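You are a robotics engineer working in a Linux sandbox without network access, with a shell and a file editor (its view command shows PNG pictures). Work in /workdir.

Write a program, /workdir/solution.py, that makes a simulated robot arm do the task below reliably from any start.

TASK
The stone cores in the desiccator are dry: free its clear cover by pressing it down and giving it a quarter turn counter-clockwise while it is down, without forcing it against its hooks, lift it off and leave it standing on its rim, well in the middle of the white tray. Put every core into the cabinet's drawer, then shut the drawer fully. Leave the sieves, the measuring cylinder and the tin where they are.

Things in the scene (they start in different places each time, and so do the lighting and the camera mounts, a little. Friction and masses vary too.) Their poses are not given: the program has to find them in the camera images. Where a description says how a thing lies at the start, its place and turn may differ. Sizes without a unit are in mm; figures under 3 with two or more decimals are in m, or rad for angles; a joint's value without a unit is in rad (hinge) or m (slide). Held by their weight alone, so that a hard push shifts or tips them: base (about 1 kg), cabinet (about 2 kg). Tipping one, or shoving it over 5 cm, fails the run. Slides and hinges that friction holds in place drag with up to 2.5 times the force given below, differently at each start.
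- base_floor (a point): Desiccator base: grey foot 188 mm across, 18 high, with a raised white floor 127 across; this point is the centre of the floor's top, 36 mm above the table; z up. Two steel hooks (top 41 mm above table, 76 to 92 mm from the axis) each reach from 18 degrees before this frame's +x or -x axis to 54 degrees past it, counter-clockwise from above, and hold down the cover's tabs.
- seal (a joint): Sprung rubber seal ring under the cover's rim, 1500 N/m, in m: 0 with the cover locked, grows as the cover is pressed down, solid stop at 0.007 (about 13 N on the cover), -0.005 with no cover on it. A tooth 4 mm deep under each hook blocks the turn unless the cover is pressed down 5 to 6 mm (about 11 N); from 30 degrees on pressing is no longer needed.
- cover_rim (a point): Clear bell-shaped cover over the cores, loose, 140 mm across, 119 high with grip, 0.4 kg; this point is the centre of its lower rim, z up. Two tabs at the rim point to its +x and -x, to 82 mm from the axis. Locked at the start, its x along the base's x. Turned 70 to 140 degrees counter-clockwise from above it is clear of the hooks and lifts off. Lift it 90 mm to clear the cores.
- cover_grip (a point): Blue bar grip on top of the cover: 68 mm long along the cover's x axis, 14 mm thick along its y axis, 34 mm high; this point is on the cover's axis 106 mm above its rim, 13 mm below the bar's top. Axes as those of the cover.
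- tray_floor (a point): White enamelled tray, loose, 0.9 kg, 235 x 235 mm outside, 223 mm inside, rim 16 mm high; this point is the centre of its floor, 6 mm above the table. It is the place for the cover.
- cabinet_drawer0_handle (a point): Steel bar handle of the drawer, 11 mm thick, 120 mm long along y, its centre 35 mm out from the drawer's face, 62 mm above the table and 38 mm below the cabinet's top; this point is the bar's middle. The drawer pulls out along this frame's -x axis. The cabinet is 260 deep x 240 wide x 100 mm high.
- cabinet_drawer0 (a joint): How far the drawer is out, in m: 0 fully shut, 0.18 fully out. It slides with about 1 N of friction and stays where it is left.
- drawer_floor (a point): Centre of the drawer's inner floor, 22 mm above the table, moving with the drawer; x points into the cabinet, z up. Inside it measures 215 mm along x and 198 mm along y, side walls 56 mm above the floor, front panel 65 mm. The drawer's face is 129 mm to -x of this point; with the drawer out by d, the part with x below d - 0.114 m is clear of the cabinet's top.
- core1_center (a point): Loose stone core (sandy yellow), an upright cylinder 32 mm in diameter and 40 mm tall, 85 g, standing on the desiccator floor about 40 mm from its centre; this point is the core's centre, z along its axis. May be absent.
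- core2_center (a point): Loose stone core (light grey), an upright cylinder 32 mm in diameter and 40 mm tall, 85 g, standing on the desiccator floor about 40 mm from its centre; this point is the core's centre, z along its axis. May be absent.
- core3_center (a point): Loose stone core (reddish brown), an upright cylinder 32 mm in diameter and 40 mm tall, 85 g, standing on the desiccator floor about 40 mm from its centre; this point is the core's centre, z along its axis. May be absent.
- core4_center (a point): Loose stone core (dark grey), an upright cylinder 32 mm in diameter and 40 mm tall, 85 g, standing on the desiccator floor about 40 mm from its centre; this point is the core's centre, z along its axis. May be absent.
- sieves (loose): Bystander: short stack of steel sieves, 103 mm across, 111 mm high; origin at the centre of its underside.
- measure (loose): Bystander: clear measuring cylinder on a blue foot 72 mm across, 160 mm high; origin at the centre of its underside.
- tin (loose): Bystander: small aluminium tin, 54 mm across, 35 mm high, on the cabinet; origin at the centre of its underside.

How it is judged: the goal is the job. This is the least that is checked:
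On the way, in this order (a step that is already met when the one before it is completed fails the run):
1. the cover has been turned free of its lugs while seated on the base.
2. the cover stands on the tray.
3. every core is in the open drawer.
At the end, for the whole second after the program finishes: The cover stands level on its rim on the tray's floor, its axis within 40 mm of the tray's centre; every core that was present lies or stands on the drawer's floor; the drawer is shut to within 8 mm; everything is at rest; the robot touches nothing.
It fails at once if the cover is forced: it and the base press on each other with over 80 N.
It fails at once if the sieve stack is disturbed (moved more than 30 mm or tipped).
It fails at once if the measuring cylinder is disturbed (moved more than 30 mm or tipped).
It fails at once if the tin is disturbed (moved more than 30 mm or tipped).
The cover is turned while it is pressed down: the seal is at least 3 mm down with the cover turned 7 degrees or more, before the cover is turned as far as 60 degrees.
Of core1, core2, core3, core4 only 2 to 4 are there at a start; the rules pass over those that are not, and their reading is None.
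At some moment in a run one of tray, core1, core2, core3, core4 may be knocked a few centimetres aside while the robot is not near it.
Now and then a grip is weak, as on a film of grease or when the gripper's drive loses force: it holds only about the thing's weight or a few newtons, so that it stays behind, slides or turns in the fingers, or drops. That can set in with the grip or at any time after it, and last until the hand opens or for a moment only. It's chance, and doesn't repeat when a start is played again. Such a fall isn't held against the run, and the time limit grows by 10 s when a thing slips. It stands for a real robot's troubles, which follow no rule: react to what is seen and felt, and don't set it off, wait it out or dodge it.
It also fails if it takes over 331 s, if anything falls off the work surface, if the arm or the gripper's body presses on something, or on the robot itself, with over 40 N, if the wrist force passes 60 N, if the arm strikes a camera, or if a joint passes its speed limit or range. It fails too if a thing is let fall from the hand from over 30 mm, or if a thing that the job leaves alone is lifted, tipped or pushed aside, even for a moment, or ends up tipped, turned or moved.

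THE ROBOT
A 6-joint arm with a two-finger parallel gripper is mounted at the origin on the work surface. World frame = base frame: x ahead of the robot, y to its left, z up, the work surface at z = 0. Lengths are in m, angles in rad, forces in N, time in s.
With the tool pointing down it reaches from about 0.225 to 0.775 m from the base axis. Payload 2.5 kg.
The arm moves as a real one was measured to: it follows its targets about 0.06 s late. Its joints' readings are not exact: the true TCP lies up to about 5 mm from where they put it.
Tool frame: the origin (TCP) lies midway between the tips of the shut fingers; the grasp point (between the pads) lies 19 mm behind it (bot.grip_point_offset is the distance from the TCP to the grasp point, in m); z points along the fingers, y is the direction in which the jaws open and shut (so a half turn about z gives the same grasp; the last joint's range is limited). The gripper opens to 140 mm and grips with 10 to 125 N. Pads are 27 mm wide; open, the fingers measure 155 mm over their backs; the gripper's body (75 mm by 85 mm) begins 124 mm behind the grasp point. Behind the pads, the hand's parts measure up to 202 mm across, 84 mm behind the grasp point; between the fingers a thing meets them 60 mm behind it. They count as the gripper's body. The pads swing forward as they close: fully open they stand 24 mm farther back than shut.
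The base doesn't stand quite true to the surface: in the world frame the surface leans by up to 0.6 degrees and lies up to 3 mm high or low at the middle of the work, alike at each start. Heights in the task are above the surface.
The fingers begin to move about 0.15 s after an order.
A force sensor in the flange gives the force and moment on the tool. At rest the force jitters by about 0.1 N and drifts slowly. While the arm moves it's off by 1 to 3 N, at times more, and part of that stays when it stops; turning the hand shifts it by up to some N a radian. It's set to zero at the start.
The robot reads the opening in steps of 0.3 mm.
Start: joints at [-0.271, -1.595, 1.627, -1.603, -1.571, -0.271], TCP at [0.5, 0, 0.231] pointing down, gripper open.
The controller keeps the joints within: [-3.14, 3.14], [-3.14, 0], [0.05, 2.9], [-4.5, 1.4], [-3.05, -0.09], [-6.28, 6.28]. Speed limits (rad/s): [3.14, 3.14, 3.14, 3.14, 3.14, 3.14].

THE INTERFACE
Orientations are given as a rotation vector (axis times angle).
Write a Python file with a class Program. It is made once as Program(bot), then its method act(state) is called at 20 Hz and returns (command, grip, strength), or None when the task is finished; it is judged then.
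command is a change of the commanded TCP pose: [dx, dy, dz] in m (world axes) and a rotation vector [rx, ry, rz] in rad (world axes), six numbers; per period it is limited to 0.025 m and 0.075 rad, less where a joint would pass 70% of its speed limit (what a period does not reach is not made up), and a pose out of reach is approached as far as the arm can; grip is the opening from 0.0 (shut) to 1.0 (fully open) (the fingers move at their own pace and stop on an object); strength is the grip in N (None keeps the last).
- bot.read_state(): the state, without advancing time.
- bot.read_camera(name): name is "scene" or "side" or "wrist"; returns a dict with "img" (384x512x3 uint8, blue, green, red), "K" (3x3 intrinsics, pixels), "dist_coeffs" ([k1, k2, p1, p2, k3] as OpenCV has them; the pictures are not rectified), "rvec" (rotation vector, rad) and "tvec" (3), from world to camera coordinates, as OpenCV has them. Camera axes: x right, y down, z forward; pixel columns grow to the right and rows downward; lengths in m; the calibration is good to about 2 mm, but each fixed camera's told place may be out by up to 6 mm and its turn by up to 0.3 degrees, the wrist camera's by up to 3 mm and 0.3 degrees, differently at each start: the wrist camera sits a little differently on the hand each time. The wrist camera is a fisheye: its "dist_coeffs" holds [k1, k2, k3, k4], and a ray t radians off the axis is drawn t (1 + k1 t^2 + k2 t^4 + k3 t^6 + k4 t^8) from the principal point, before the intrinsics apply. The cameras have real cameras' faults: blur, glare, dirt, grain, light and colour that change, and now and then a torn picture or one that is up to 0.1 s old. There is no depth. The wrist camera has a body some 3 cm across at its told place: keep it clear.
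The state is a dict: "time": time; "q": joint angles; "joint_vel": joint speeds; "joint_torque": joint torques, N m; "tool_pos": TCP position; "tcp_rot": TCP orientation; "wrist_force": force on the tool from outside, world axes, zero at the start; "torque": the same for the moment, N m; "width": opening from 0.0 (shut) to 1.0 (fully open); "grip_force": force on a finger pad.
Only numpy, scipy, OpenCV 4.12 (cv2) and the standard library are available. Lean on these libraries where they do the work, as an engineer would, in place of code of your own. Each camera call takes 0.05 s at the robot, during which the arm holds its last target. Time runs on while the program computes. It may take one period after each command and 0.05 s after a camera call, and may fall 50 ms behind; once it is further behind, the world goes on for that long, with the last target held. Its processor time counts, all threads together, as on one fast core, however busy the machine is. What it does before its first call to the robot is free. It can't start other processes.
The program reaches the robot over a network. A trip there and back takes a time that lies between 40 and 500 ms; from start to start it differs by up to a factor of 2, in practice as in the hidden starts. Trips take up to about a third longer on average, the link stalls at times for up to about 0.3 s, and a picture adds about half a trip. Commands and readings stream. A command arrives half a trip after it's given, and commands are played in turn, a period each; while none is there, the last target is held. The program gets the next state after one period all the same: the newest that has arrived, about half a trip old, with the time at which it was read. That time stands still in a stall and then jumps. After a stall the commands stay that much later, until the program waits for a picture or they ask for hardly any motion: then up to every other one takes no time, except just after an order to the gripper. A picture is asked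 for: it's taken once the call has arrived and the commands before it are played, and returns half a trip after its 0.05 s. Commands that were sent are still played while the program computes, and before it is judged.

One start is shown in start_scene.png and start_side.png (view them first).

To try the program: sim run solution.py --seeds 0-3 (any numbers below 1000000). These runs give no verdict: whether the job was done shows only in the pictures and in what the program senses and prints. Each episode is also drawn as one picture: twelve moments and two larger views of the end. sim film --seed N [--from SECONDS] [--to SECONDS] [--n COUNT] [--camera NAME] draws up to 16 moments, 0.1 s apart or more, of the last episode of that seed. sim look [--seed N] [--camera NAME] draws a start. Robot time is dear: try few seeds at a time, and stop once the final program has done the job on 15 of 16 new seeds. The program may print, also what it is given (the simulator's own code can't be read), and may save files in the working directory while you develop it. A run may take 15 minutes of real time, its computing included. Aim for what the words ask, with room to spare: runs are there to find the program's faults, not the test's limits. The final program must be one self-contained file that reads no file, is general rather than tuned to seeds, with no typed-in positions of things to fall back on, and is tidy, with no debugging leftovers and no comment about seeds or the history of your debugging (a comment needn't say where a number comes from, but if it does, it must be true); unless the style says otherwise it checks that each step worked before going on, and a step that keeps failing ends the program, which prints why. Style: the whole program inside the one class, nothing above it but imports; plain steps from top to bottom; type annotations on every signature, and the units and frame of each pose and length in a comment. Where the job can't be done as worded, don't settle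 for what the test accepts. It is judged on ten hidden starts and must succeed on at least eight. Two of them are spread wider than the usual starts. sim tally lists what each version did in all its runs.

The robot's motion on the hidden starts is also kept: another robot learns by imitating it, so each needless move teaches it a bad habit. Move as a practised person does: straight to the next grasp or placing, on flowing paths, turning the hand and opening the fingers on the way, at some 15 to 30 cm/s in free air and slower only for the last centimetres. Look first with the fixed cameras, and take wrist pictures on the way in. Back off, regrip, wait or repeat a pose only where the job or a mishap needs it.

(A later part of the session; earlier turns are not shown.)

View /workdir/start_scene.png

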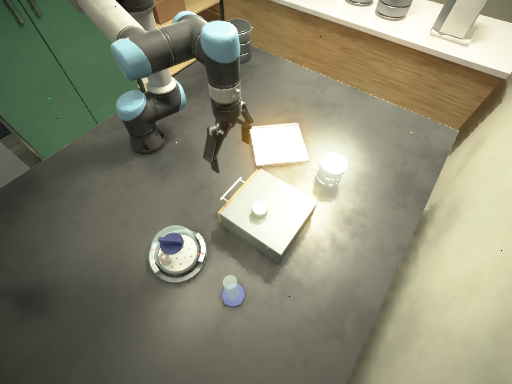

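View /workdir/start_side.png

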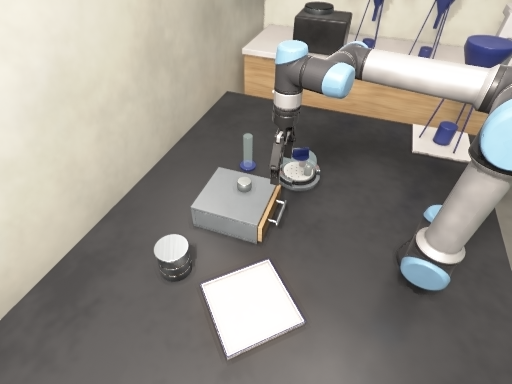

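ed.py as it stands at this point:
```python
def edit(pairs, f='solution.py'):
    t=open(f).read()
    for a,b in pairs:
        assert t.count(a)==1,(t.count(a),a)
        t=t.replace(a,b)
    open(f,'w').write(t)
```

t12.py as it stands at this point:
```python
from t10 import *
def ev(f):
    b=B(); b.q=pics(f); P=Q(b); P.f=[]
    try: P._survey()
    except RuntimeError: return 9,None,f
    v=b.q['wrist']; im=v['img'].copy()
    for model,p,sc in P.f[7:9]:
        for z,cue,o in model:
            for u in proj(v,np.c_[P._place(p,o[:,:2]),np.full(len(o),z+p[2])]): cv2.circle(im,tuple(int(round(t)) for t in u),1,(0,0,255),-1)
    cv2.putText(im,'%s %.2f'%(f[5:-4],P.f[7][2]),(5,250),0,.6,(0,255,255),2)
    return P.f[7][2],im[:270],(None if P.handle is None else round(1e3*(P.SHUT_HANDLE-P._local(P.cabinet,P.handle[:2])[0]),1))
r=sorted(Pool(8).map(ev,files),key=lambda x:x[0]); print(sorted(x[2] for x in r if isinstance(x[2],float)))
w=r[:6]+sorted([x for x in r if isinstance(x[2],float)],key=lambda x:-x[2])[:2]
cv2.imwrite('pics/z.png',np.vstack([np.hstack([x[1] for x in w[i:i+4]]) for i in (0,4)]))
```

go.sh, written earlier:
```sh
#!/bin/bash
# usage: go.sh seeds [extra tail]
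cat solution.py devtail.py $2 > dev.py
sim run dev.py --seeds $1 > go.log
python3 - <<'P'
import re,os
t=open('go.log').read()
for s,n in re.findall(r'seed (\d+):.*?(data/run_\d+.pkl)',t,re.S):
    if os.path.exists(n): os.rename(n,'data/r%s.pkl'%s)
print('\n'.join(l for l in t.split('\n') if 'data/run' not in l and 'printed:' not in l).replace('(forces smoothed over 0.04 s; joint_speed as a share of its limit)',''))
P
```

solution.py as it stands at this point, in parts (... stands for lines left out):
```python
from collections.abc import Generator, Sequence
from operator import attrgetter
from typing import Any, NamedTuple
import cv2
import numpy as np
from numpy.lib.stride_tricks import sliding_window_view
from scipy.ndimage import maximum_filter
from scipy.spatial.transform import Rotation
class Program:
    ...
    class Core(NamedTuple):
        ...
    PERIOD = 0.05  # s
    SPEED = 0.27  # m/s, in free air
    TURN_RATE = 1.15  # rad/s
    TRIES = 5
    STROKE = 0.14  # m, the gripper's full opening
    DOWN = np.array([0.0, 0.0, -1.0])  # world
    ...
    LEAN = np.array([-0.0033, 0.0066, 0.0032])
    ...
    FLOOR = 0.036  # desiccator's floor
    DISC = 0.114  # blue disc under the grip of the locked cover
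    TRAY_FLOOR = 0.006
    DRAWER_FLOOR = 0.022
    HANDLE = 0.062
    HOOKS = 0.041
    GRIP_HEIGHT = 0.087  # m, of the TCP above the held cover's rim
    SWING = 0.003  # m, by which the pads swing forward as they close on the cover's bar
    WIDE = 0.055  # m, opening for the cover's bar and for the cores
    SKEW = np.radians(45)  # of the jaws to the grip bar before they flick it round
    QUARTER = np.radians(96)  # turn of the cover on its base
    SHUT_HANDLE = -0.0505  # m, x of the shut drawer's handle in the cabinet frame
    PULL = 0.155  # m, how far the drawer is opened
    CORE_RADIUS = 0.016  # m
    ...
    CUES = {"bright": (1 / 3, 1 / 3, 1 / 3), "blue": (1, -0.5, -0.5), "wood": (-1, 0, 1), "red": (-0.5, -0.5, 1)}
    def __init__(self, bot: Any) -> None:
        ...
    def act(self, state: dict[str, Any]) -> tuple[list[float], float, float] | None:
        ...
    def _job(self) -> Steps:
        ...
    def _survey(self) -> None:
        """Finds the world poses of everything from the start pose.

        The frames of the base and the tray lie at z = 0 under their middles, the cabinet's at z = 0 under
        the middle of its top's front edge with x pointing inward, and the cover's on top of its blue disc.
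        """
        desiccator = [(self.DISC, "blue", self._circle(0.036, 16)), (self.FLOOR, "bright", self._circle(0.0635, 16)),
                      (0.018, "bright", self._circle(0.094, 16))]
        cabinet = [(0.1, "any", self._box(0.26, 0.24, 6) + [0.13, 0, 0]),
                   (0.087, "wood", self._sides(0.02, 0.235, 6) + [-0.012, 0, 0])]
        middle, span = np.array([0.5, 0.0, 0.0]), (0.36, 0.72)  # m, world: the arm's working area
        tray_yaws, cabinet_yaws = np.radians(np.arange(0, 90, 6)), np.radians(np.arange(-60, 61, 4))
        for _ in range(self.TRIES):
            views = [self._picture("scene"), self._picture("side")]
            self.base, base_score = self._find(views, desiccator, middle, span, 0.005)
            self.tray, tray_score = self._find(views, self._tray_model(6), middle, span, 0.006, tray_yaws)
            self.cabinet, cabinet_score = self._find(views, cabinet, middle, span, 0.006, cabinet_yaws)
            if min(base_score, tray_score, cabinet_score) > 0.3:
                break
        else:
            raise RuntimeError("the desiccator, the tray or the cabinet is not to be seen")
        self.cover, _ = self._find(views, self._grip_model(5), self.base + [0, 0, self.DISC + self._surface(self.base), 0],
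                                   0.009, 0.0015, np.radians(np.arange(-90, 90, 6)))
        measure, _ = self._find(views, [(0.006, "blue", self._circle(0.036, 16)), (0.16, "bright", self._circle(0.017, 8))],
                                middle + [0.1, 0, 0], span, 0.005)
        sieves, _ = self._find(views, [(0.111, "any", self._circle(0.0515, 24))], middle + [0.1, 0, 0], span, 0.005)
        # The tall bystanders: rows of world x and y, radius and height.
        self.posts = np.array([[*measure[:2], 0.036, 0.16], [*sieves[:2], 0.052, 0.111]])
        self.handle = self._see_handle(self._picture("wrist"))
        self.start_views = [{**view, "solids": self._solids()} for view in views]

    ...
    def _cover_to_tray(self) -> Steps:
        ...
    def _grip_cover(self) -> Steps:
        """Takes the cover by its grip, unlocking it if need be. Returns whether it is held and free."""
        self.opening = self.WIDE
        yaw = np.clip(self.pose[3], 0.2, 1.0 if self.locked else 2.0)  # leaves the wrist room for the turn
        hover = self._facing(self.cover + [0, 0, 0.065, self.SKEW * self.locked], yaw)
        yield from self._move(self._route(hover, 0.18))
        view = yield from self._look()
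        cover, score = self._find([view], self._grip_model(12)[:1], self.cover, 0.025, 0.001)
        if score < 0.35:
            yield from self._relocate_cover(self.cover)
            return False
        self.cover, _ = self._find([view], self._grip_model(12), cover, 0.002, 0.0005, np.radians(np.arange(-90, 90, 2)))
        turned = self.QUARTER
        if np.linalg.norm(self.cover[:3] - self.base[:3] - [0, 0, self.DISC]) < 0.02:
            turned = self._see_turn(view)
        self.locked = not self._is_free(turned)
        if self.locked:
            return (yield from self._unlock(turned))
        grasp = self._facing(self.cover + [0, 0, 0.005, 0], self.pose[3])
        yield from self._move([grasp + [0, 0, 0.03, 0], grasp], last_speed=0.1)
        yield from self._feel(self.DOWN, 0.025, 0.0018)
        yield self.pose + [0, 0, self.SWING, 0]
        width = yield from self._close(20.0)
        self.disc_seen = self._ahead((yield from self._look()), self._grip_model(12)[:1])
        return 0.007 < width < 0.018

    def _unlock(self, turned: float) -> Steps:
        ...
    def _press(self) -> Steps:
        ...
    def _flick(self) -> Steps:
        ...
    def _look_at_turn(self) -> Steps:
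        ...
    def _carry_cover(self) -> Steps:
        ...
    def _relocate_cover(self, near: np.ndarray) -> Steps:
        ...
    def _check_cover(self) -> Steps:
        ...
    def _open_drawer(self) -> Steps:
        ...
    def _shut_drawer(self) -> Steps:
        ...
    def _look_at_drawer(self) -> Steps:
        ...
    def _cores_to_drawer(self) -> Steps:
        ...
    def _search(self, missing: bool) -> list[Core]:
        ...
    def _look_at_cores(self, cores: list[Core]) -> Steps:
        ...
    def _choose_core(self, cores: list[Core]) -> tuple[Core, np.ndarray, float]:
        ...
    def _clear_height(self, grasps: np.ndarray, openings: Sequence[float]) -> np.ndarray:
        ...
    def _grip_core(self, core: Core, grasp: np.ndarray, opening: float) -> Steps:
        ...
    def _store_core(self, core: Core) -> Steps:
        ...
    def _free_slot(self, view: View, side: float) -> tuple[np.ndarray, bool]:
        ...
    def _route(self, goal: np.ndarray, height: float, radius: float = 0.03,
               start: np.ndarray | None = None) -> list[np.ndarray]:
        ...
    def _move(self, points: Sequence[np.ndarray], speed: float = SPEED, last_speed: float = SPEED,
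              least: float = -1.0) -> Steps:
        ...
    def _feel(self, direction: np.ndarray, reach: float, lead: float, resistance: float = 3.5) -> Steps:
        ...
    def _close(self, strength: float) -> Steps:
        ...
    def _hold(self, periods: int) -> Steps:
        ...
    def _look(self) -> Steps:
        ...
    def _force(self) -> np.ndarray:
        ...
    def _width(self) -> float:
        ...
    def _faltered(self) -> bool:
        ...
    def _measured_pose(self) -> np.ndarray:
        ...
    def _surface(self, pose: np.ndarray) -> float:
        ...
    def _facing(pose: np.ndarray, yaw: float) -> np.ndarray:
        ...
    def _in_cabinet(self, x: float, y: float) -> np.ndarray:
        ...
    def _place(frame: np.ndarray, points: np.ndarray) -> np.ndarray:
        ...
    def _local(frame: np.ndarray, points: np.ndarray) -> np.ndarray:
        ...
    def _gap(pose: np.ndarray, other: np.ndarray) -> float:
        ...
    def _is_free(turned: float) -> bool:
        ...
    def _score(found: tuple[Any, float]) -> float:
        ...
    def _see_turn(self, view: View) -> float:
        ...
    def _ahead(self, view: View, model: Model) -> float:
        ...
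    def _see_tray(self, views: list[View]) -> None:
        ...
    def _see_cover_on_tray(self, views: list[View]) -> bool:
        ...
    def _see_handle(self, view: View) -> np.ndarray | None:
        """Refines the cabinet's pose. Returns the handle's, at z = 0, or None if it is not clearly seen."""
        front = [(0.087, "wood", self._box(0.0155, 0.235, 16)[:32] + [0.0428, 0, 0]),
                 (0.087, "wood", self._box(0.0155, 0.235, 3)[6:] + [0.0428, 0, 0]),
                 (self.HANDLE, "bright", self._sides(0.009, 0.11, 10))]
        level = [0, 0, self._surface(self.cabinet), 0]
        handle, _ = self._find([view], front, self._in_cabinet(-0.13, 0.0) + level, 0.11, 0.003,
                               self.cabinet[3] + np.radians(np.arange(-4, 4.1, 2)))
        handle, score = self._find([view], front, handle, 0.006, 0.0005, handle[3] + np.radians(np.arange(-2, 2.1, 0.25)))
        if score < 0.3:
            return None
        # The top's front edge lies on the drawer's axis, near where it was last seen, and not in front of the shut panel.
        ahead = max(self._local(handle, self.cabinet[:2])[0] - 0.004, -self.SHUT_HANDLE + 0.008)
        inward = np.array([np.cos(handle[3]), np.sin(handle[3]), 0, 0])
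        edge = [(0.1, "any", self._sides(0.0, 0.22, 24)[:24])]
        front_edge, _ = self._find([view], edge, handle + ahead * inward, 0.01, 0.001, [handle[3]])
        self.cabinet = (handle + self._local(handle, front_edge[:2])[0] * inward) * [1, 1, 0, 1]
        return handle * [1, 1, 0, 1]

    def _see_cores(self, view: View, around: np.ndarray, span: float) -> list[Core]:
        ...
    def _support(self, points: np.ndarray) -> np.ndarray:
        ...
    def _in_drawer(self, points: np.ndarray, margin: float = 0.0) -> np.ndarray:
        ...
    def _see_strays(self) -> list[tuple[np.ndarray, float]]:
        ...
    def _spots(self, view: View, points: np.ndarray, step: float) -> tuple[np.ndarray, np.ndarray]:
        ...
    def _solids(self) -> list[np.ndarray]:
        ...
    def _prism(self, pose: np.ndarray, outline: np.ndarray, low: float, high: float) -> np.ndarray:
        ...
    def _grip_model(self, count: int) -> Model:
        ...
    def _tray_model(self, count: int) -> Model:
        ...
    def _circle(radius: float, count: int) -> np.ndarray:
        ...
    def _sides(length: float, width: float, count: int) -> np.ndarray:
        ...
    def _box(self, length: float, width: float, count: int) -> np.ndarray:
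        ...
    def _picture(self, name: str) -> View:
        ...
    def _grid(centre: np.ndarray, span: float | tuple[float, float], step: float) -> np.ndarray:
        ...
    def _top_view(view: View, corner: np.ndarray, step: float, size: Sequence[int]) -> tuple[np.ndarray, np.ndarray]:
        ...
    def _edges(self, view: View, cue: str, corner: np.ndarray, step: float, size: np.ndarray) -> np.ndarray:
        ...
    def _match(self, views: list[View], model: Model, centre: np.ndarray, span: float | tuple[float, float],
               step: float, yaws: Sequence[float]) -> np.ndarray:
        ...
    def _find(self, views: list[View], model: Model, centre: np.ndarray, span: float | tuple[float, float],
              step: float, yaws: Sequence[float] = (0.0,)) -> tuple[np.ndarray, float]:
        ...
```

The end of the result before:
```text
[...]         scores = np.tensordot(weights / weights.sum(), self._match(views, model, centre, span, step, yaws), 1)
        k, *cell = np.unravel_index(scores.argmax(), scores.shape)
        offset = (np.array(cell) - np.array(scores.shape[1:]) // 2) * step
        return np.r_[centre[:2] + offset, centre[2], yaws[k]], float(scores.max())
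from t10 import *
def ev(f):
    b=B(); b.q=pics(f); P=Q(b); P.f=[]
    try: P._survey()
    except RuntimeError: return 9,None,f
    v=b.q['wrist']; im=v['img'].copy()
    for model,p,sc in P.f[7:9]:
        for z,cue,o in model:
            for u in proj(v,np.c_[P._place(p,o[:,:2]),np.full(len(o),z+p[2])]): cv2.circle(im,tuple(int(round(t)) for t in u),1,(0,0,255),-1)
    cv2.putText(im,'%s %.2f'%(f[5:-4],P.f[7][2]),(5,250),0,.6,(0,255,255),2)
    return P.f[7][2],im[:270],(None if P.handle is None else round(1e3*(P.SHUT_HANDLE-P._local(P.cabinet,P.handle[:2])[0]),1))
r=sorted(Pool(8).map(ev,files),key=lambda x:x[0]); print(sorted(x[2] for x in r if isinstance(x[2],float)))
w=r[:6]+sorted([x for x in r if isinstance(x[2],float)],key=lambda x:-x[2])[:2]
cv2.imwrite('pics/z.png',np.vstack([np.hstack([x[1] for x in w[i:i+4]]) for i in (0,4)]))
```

```bash
cd /workdir && cat t10.py; cat > e1.py <<'E'
from ed import edit
edit([("if min(base_score, tray_score, cabinet_score) > 0.3:","if base_score > 0.15 and min(tray_score, cabinet_score) > 0.3:  # the clear cover dims the base's outline"),
("self._in_cabinet(-0.13, 0.0) + level, 0.11, 0.003,","self._in_cabinet(-0.13, 0.0) + level, (0.11, 0.06), 0.002,"),
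("np.radians(np.arange(-4, 4.1, 2)))","np.radians(np.arange(-5, 5.1, 1)))")])
E
cp solution.py sol_59182.py; python3 e1.py; python3 t12.py
```

```text
from util import *; import glob,sys
from solution import Program
from multiprocessing import Pool
np.set_printoptions(precision=2,suppress=True,linewidth=200)
class B:
    def read_state(s): return dict(tool_pos=np.array([.5,0,.231]),tcp_rot=[np.pi,0,0])
    def read_camera(s,n): return s.q[n]
class Q(Program):
    def _find(s,views,model,*a,**k):
        r=super()._find(views,model,*a,**k); s.f.append((model,*r)); return r
def pics(f):
    d=pickle.load(open(f,'rb'))
    return {p[0]:p[2] for p in d['pics'][:3]} if 'pics' in d else {n:d[n] for n in ('scene','side','wrist')}
files=['data/r109.pkl']+sorted(glob.glob('data/r2??.pkl'))+['data/start_%d.pkl'%i for i in range(30)]+sorted(glob.glob('data/r[345]?.pkl'))
def run(f):
    b=B(); b.q=pics(f); P=Q(b); P.f=[]
    try: P._survey(); ok=1
    except RuntimeError: ok=0
    ims=[]
    for n in ('scene','side'):
        v=b.q[n]; im=v['img'].copy()
        for model,p,sc in P.f[:6]:
            for z,cue,o in model:
                for u in proj(v,np.c_[P._place(p,o[:,:2]),np.full(len(o),z+p[2])]):
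                    if np.abs(u).max()<2000: cv2.circle(im,tuple(int(round(t)) for t in u),1,(0,0,255),-1)
        cv2.putText(im,f[5:-4],(5,20),0,.6,(0,255,255),2); ims.append(im)
    return f,ok,np.array([x[2] for x in P.f[:8]]),np.hstack(ims),getattr(P,'handle',0) is None
if __name__=='__main__':
    r=Pool(8).map(run,files); S=np.array([x[2] for x in r if x[1]]); print(len(r),'min',S.min(0),'p10',np.percentile(S,10,0))
    r.sort(key=lambda x:x[2][:3].min())
    for x in r[:8]: print(x[0],x[1],x[2],x[4])
    w=r[:4]+[min([x for x in r if x[1]],key=lambda x:x[2][k]) for k in (3,4,5,7)]
    cv2.imwrite('pics/z.png',np.vstack([np.hstack([x[3] for x in w[i:i+2]]) for i in range(0,8,2)]))
[np.float64(-2.5), np.float64(-2.4), np.float64(-2.0), np.float64(-2.0), np.float64(-1.8), np.float64(-1.5), np.float64(-1.1), np.float64(-1.0), np.float64(-0.9), np.float64(-0.8), np.float64(-0.8), np.float64(-0.7), np.float64(-0.6), np.float64(-0.2), np.float64(-0.2), np.float64(0.0), np.float64(-0.0), np.float64(0.0), np.float64(-0.0), np.float64(0.1), np.float64(0.1), np.float64(0.2), np.float64(0.2), np.float64(0.5), np.float64(0.7), np.float64(0.9), np.float64(0.9), np.float64(1.0), np.float64(1.3), np.float64(1.3), np.float64(1.5), np.float64(1.5), np.float64(1.6), np.float64(1.7), np.float64(1.8), np.float64(2.0), np.float64(2.0), np.float64(2.1), np.float64(2.2), np.float64(2.3), np.float64(2.4), np.float64(2.5), np.float64(2.6), np.float64(2.9), np.float64(3.0), np.float64(3.1), np.float64(3.1), np.float64(3.1), np.float64(3.1), np.float64(3.4), np.float64(3.5), np.float64(3.5), np.float64(3.7), np.float64(4.3), np.float64(4.8), np.float64(4.9), np.float64(4.9), np.float64(5.2), np.float64(5.2), np.float64(5.5), np.float64(6.1), np.float64(6.1), np.float64(6.3), np.float64(6.8), np.float64(6.8), np.float64(7.1), np.float64(7.1), np.float64(7.1), np.float64(7.2), np.float64(7.3), np.float64(7.4), np.float64(7.4), np.float64(7.8), np.float64(8.2), np.float64(8.4), np.float64(8.5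), np.float64(8.6), np.float64(8.6), np.float64(8.9), np.float64(8.9), np.float64(9.2), np.float64(9.4), np.float64(10.3), np.float64(10.5)]
```

```bash
cd /workdir && python3 - <<'E'
from ed import edit
edit([("level, (0.11, 0.06), 0.002,","level, 0.11, 0.002,")])
E
cat > t13.py <<'E'
from t10 import *
import time
def ev(f):
    b=B(); b.q=pics(f); P=Q(b); P.f=[]
    P._survey(); c=P.f[2][1]
    t=time.process_time(); P._see_handle(P._picture('wrist')); t=time.process_time()-t
    return P.f[7][2],P.f[6][2],f,1e3*P._local(c,P.f[7][1][:2]),np.degrees(P.f[7][1][3]-c[3]),t
for x in sorted(Pool(8).map(ev,files),key=lambda x:x[0])[:10]: print(x)
E
python3 t13.py; python3 t12.py >/dev/null
```

View /workdir/pics/z.png

```text
(0.2946406304836273, 0.3378058671951294, 'data/start_24.pkl', array([-39.35, -15.36]), np.float64(1.2500000000000002), 0.03333532699999964)
(0.34186607599258423, 0.3817627727985382, 'data/r208.pkl', array([-53.17,  -9.16]), np.float64(-2.0000000000000004), 0.03839079299999998)
(0.40781888365745544, 0.4507025182247162, 'data/start_12.pkl', array([-41.87,   1.15]), np.float64(-0.7500000000000002), 0.03632772299999987)
(0.44317978620529175, 0.5147609710693359, 'data/r230.pkl', array([-48., -20.]), np.float64(3.0000000000000004), 0.034120598999999974)
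(0.46132588386535645, 0.498373806476593, 'data/start_2.pkl', array([-54., -10.]), np.float64(-1.25), 0.0337764490000001)
(0.46368733048439026, 0.5217360258102417, 'data/r214.pkl', array([-46.41,  -8.85]), np.float64(0.4999999999999999), 0.035613700000000026)
(0.46887168288230896, 0.5906662940979004, 'data/start_19.pkl', array([-46. ,  -1.5]), np.float64(-0.7500000000000001), 0.03621839199999988)
(0.47121989727020264, 0.5104773640632629, 'data/r220.pkl', array([-45.53,  -3.4 ]), np.float64(-0.9999999999999998), 0.038055534999999974)
(0.47923919558525085, 0.48910486698150635, 'data/r219.pkl', array([-54.5,  -2.5]), np.float64(-0.7500000000000001), 0.036951210999999984)
(0.49217191338539124, 0.5836886167526245, 'data/r218.pkl', array([-36. , -12.5]), np.float64(-1.75), 0.03867674499999996)
```

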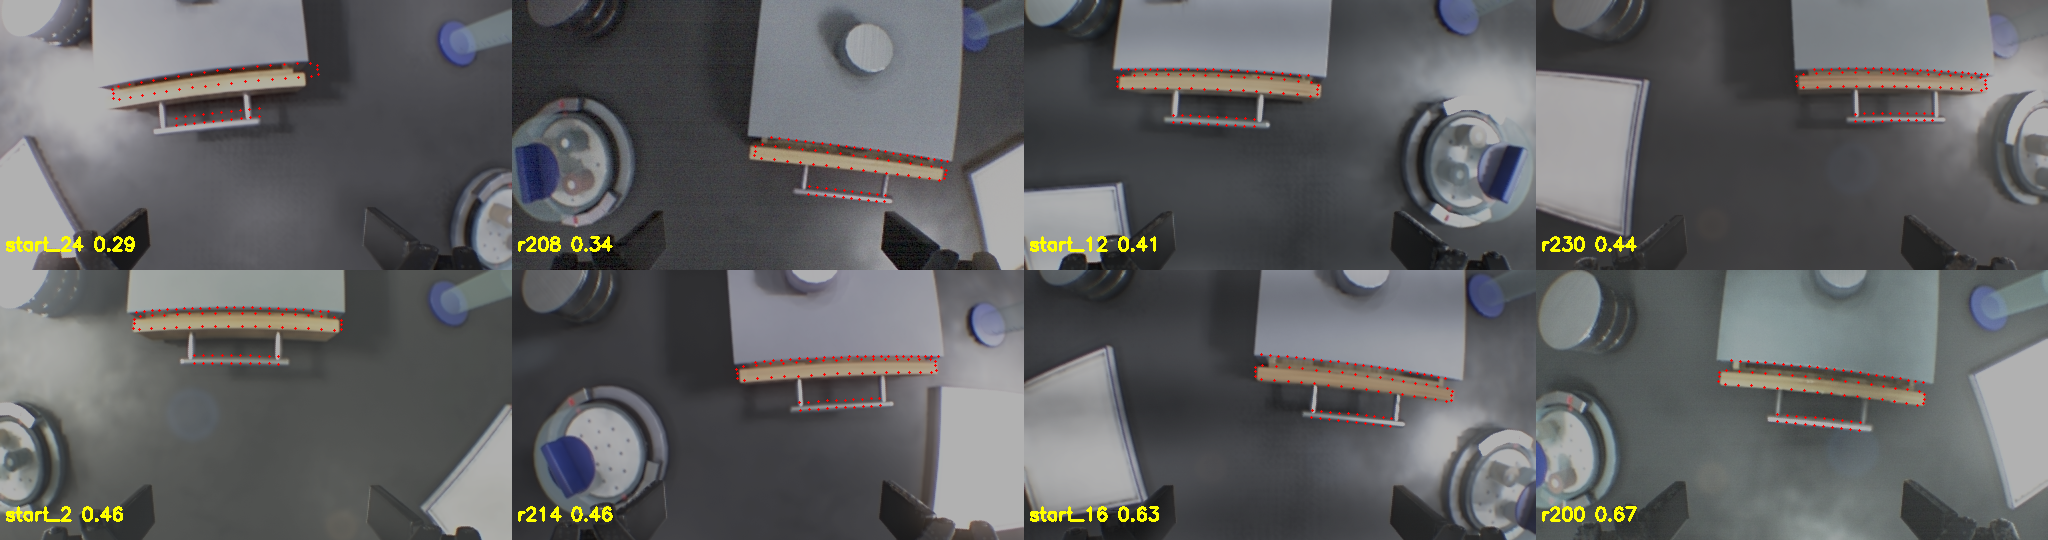

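```bash
cd /workdir && cat > t14.py <<'E'
from t10 import *
def ev(f):
    b=B(); b.q=pics(f); P=Q(b); P.f=[]
    P._survey(); c=P.f[2][1]; ref=P.f[7][1]; v=P._picture('wrist'); out=[]
    for nb,extra in ((10,0),(20,0),(16,1)):
        front=[(0.087,"wood",P._box(0.0155,0.235,16)[:32]+[0.0428,0,0]),(0.087,"wood",P._box(0.0155,0.235,3)[6:]+[0.0428,0,0]),(P.HANDLE,"bright",P._sides(0.009,0.11,nb))]
        if extra: front.append((0.087,"any",P._box(0.0155,0.235,8)[:16]+[0.0428,0,0]))
        P.cabinet=c
        h,_=P._find([v],front,P._in_cabinet(-.13,0)+[0,0,P._surface(c),0],.11,.002,c[3]+np.radians(np.arange(-5,5.1,1)))
        h,s=P._find([v],front,h,.006,.0005,h[3]+np.radians(np.arange(-2,2.1,.25)))
        out+=[s,*(1e3*P._local(ref,h[:2])),np.degrees(h[3]-ref[3])]
    return f,np.array(out)
r=sorted(Pool(8).map(ev,files),key=lambda x:x[1][0])
for x in r[:8]: print(x)
A=np.array([x[1] for x in r[1:]]); print(A.min(0),A.max(0),A.std(0),sep='\n')
E
python3 t14.py
```

```text
('data/start_24.pkl', array([ 0.29,  0.  ,  0.  ,  0.  ,  0.32, -8.45, 11.82,  0.  ,  0.3 ,  2.23, 13.35,  0.  ]))
('data/r208.pkl', array([ 0.34,  0.  ,  0.  ,  0.  ,  0.37, -1.2 ,  1.88, -0.75,  0.43, -1.15,  1.39,  0.  ]))
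('data/start_12.pkl', array([ 0.41,  0.  ,  0.  ,  0.  ,  0.47, -1.  , -0.08,  0.75,  0.48, -0.54,  0.46,  0.25]))
('data/r230.pkl', array([ 0.44,  0.  ,  0.  ,  0.  ,  0.46, -2.05, -0.89,  2.  ,  0.46, -2.  ,  0.1 ,  1.25]))
('data/start_2.pkl', array([ 0.46,  0.  ,  0.  ,  0.  ,  0.51, -0.5 , -0.01,  0.  ,  0.48, -0.5 , -0.01,  0.  ]))
('data/r214.pkl', array([ 0.46,  0.  ,  0.  ,  0.  ,  0.46, -0.96,  0.58, -0.25,  0.46, -2.49,  0.2 ,  0.  ]))
('data/start_19.pkl', array([ 0.47,  0.  ,  0.  ,  0.  ,  0.51, -3.51,  0.45, -0.5 ,  0.51, -3.51,  0.95, -0.75]))
('data/r220.pkl', array([ 0.47,  0.  ,  0.  ,  0.  ,  0.48, -0.45,  1.02, -0.25,  0.46, -1.24,  5.07,  0.  ]))
[ 0.34  0.    0.    0.    0.37 -3.51 -6.47 -1.5   0.43 -3.51 -7.01 -1.  ]
[0.77 0.   0.   0.   0.77 0.56 7.05 2.   0.75 0.6  8.46 1.25]
[0.08 0.   0.   0.   0.07 0.61 1.64 0.45 0.07 0.67 2.27 0.37]
```

```bash
cd /workdir && python3 - <<'E'
from ed import edit
edit([('self._sides(0.009, 0.11, 10))]','self._sides(0.009, 0.11, 20))]'),("        if score < 0.3:\n            return None","        if score < 0.35:\n            return None")])
E
cat > t15.py <<'E'
from t10 import *
def ev(f):
    d=pickle.load(open(f,'rb'))
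    b=B(); b.q=pics(f); P=Q(b); P.f=[]
    P._survey()
    w=[p for p in d['pics'] if p[0]=='wrist']
    b.q['wrist']=w[-1][2]; P.f=[]
    h=P._see_handle(P._picture('wrist'))
    return round(P.f[1][2],2),f,len(w),None if h is None else round(1e3*(P._local(P.cabinet,h[:2])[0]-P.SHUT_HANDLE),1)
fs=sorted(glob.glob('data/r?.pkl')+glob.glob('data/r??.pkl'))
for x in sorted(Pool(8).map(ev,fs)): print(x)
E
python3 t15.py; python3 -m pyflakes solution.py; awk 'length>125' solution.py
```

```text
(0.03, 'data/r31.pkl', 21, None)
(0.06, 'data/r27.pkl', 4, None)
(0.18, 'data/r14.pkl', 5, None)
(0.43, 'data/r22.pkl', 4, np.float64(-3.0))
(0.48, 'data/r1.pkl', 17, np.float64(1.9))
(0.53, 'data/r2.pkl', 12, np.float64(0.1))
(0.54, 'data/r40.pkl', 15, np.float64(1.7))
(0.54, 'data/r5.pkl', 11, np.float64(0.2))
(0.57, 'data/r3.pkl', 15, np.float64(2.0))
(0.57, 'data/r50.pkl', 16, np.float64(1.2))
(0.58, 'data/r8.pkl', 15, np.float64(-0.0))
(0.59, 'data/r30.pkl', 13, np.float64(1.2))
(0.59, 'data/r46.pkl', 17, np.float64(2.1))
(0.6, 'data/r32.pkl', 19, np.float64(0.6))
(0.61, 'data/r43.pkl', 13, np.float64(1.3))
(0.62, 'data/r41.pkl', 20, np.float64(-0.1))
(0.63, 'data/r44.pkl', 12, np.float64(1.3))
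(0.64, 'data/r4.pkl', 10, np.float64(1.1))
(0.64, 'data/r49.pkl', 16, np.float64(0.7))
(0.65, 'data/r42.pkl', 11, np.float64(-0.1))
(0.66, 'data/r45.pkl', 13, np.float64(1.0))
(0.66, 'data/r47.pkl', 16, np.float64(-0.0))
(0.66, 'data/r48.pkl', 12, np.float64(0.2))
(0.68, 'data/r7.pkl', 15, np.float64(1.0))
(0.7, 'data/r11.pkl', 13, np.float64(1.2))
```

```bash
cd /workdir && md5sum solution.py; sim run solution.py --seeds 110-113 2>&1 | tail -40; cat ends.py; python3 ends.py 110 111 112 113
```

```text
187ab6f858d7374420d09e6fa37bc41c  solution.py
seed 110: ran (40.67 s, 0.33 s of it while the program computed)
  peaks (forces smoothed over 0.04 s; joint_speed as a share of its limit): {'wrist_N': 26.31, 'joint_speed': 0.48}
  printed:
    Done: the cover stands on the tray and 2 cores are shut in the drawer.
seed 111: ran (48.6 s, 0.33 s of it while the program computed)
  peaks (forces smoothed over 0.04 s; joint_speed as a share of its limit): {'wrist_N': 12.38, 'joint_speed': 0.59}
  printed:
    The cover is not where it should be: looking for it.
    Done: the cover stands on the tray and 2 cores are shut in the drawer.
seed 112: ran (58.25 s, 0.53 s of it while the program computed)
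  peaks (forces smoothed over 0.04 s; joint_speed as a share of its limit): {'wrist_N': 16.15, 'joint_speed': 0.52}
  printed:
    Done: the cover stands on the tray and 4 cores are shut in the drawer.
seed 113: ran (50.93 s, 0.51 s of it while the program computed)
  peaks (forces smoothed over 0.04 s; joint_speed as a share of its limit): {'wrist_N': 13.05, 'joint_speed': 0.54}
  printed:
    A core slipped from the fingers: looking for it.
    Done: the cover stands on the tray and 3 cores are shut in the drawer.
seed 110 drawn, picture: /workdir/pics/film_152_110.png
seed 111 drawn, picture: /workdir/pics/film_152_111.png
seed 112 drawn, picture: /workdir/pics/film_152_112.png
seed 113 drawn, picture: /workdir/pics/film_152_113.png
4 run
import sys,glob,cv2,numpy as np
ims=[cv2.imread(sorted(glob.glob('pics/film_*_%s.png'%s),key=lambda f:int(f.split('_')[1]))[-1]) for s in sys.argv[1:]]
print(ims[0].shape)
out=[]
for s,im in zip(sys.argv[1:],ims):
    o=im[450:].copy(); cv2.putText(o,s,(10,290),0,1.2,(0,255,255),2); out.append(o)
cv2.imwrite('pics/ends.png',np.vstack([np.hstack(out[i:i+2]) for i in range(0,len(out),2)]))
(1125, 1200, 3)
```

View /workdir/pics/ends.png

View /workdir/pics/film_152_110.png

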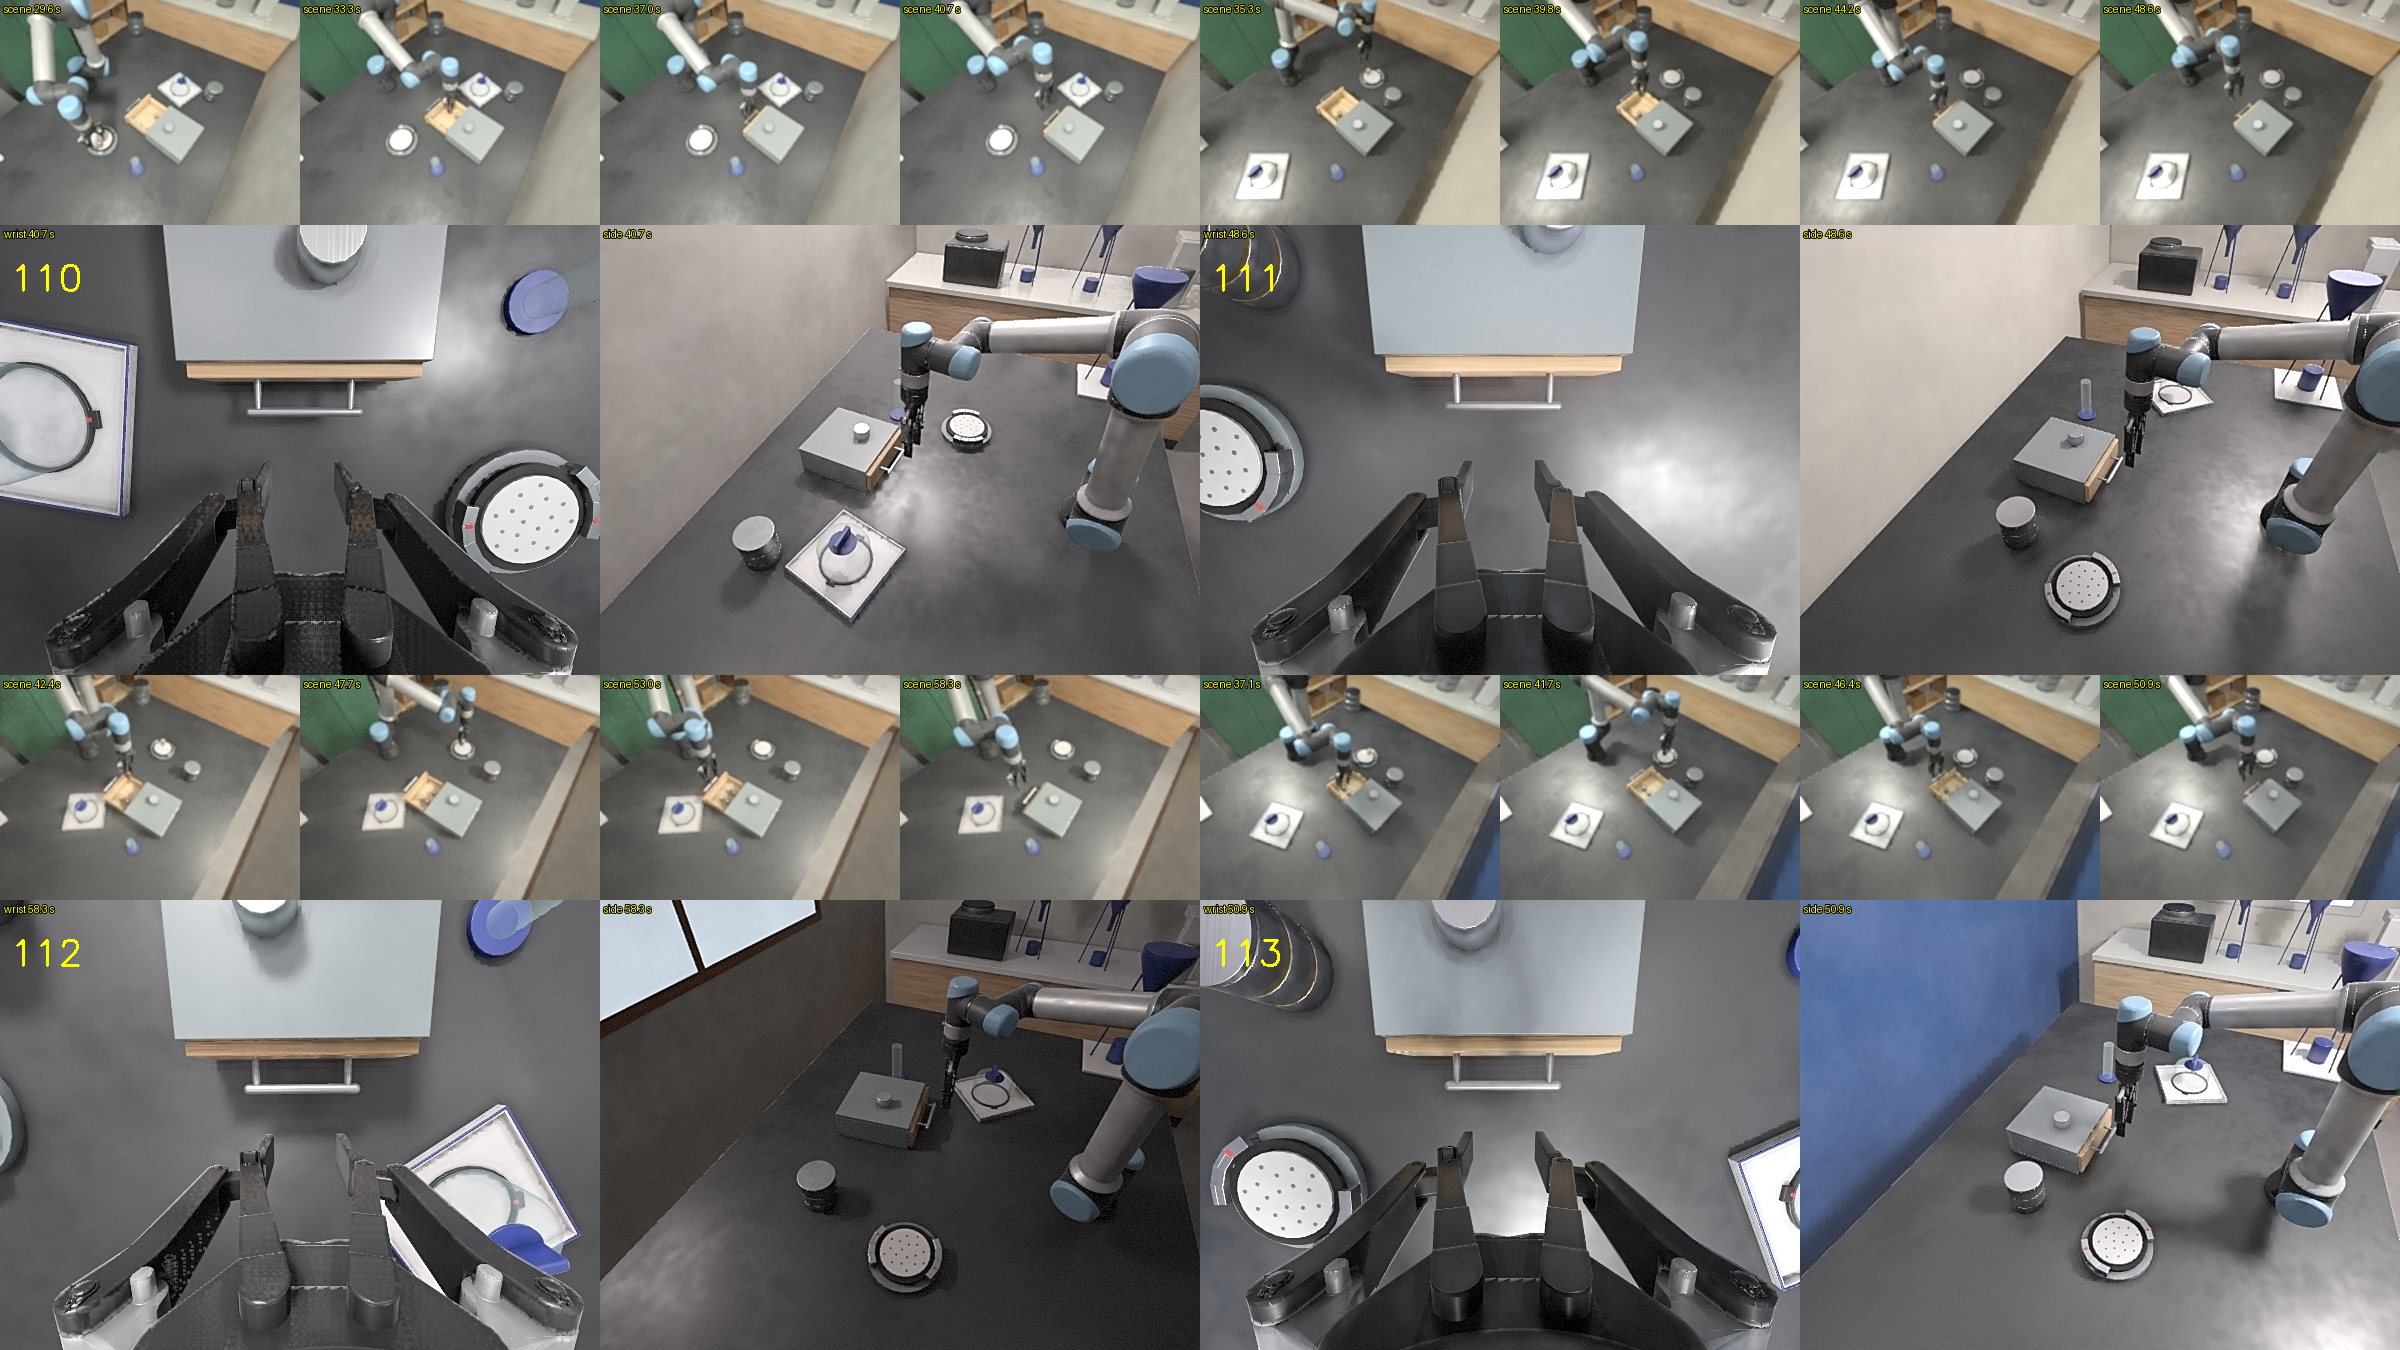

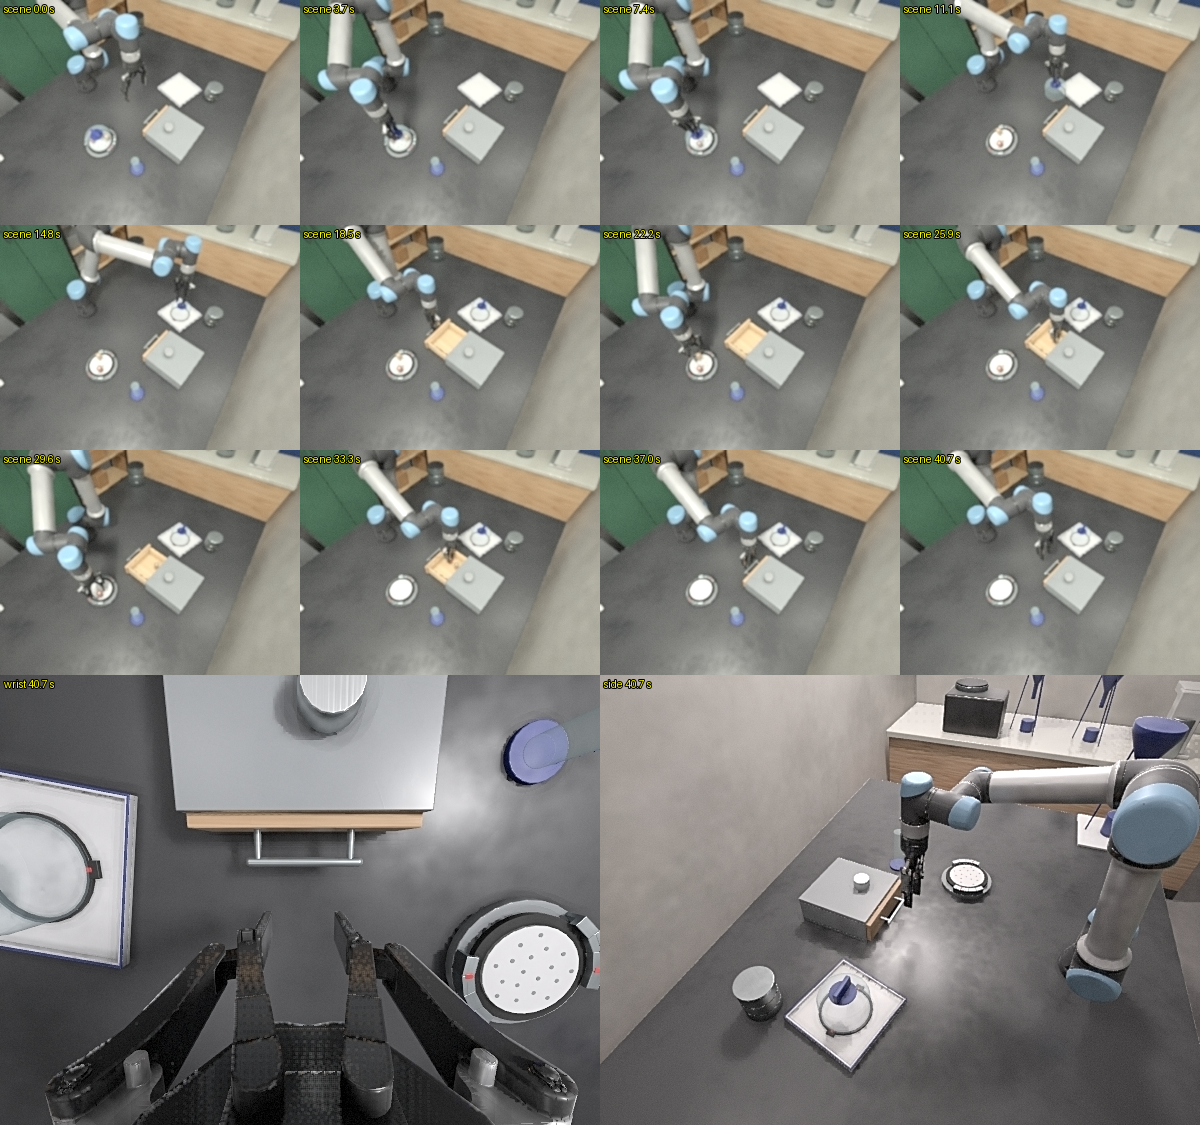

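```bash
cd /workdir && ./go.sh 110 2>&1 | tail -8; python3 rep.py 110 2>&1 | head -70
```

```bash
cd /workdir && sim run solution.py --seeds 114-117 2>&1 | grep -v drawn; python3 ends.py 114 115 116 117
```

```text
seed 110: ran (48.17 s, 0.28 s of it while the program computed)
  peaks : {'wrist_N': 13.65, 'joint_speed': 0.48}
    The cover is not where it should be: looking for it.
    Done: the cover stands on the tray and 2 cores are shut in the drawer.
seed 110 drawn, picture: /workdir/pics/film_153_110.png
1 run

EV 0.7 out 4.6 | 2.5 turn -0 | 4.8 turn 22 | 7.0 turn 52 | 8.5 turn 92 | 11.5 turn 91 | 15.8 ah -1.0 ds 3.0 | 19.5 ah -0.5 ds -1.0 | 21.3 ontray True 0.0 | 28.3 cores u71,u62 | 31.8 cores  | 31.8 ah 0.5 | 35.9 cores u76 | 39.4 cores u59 | 39.4 ah -0.5 | 41.3 strays (0.45 -0.16)2.8 | 46.4 out 0.4 | 46.8 ontray True 2.8
touch [(0.1,)]
scores survey:0.44 survey:0.84 survey:0.53 survey:0.52 survey:0.56 survey:0.78 see_handle:0.40 see_handle:0.39 see_handle:0.80 grip_cover:0.63 grip_cover:0.56 see_turn:0.24 look_at_turn:0.44 see_turn:0.32 look_at_turn:0.42 see_turn:0.35 look_at_turn:0.43 see_turn:0.39 relocate_cover:0.31 relocate_cover:0.40 relocate_cover:0.50 relocate_cover:0.52 relocate_cover:0.55 relocate_cover:0.44 relocate_cover:0.41 relocate_cover:0.36 relocate_cover:0.46 relocate_cover:0.45 relocate_cover:0.44 grip_cover:0.75 grip_cover:0.64 see_turn:0.42 ahead:0.50 see_tray:0.60 ahead:0.51 see_tray:0.56 see_cover_on_tray:0.55 look_at_cores:0.82 ahead:0.60 look_at_cores:0.82 ahead:0.65 see_handle:0.76 see_handle:0.60 see_handle:0.91 see_tray:0.80 see_cover_on_tray:0.70
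```

```text
seed 114: ran (41.01 s, 0.3 s of it while the program computed)
  peaks (forces smoothed over 0.04 s; joint_speed as a share of its limit): {'wrist_N': 15.39, 'joint_speed': 0.48}
  printed:
    Done: the cover stands on the tray and 2 cores are shut in the drawer.
seed 115: ran (48.24 s, 0.39 s of it while the program computed)
  peaks (forces smoothed over 0.04 s; joint_speed as a share of its limit): {'wrist_N': 12.45, 'joint_speed': 0.48}
  printed:
    Done: the cover stands on the tray and 3 cores are shut in the drawer.
seed 116: ran (51.32 s, 0.35 s of it while the program computed)
  peaks (forces smoothed over 0.04 s; joint_speed as a share of its limit): {'wrist_N': 12.77, 'joint_speed': 0.51}
  printed:
    The cover is not where it should be: looking for it.
    Done: the cover stands on the tray and 2 cores are shut in the drawer.
seed 117: ran (37.25 s, 0.28 s of it while the program computed)
  peaks (forces smoothed over 0.04 s; joint_speed as a share of its limit): {'wrist_N': 11.24, 'joint_speed': 0.52}
  printed:
    Done: the cover stands on the tray and 2 cores are shut in the drawer.
4 run
(1125, 1200, 3)
```

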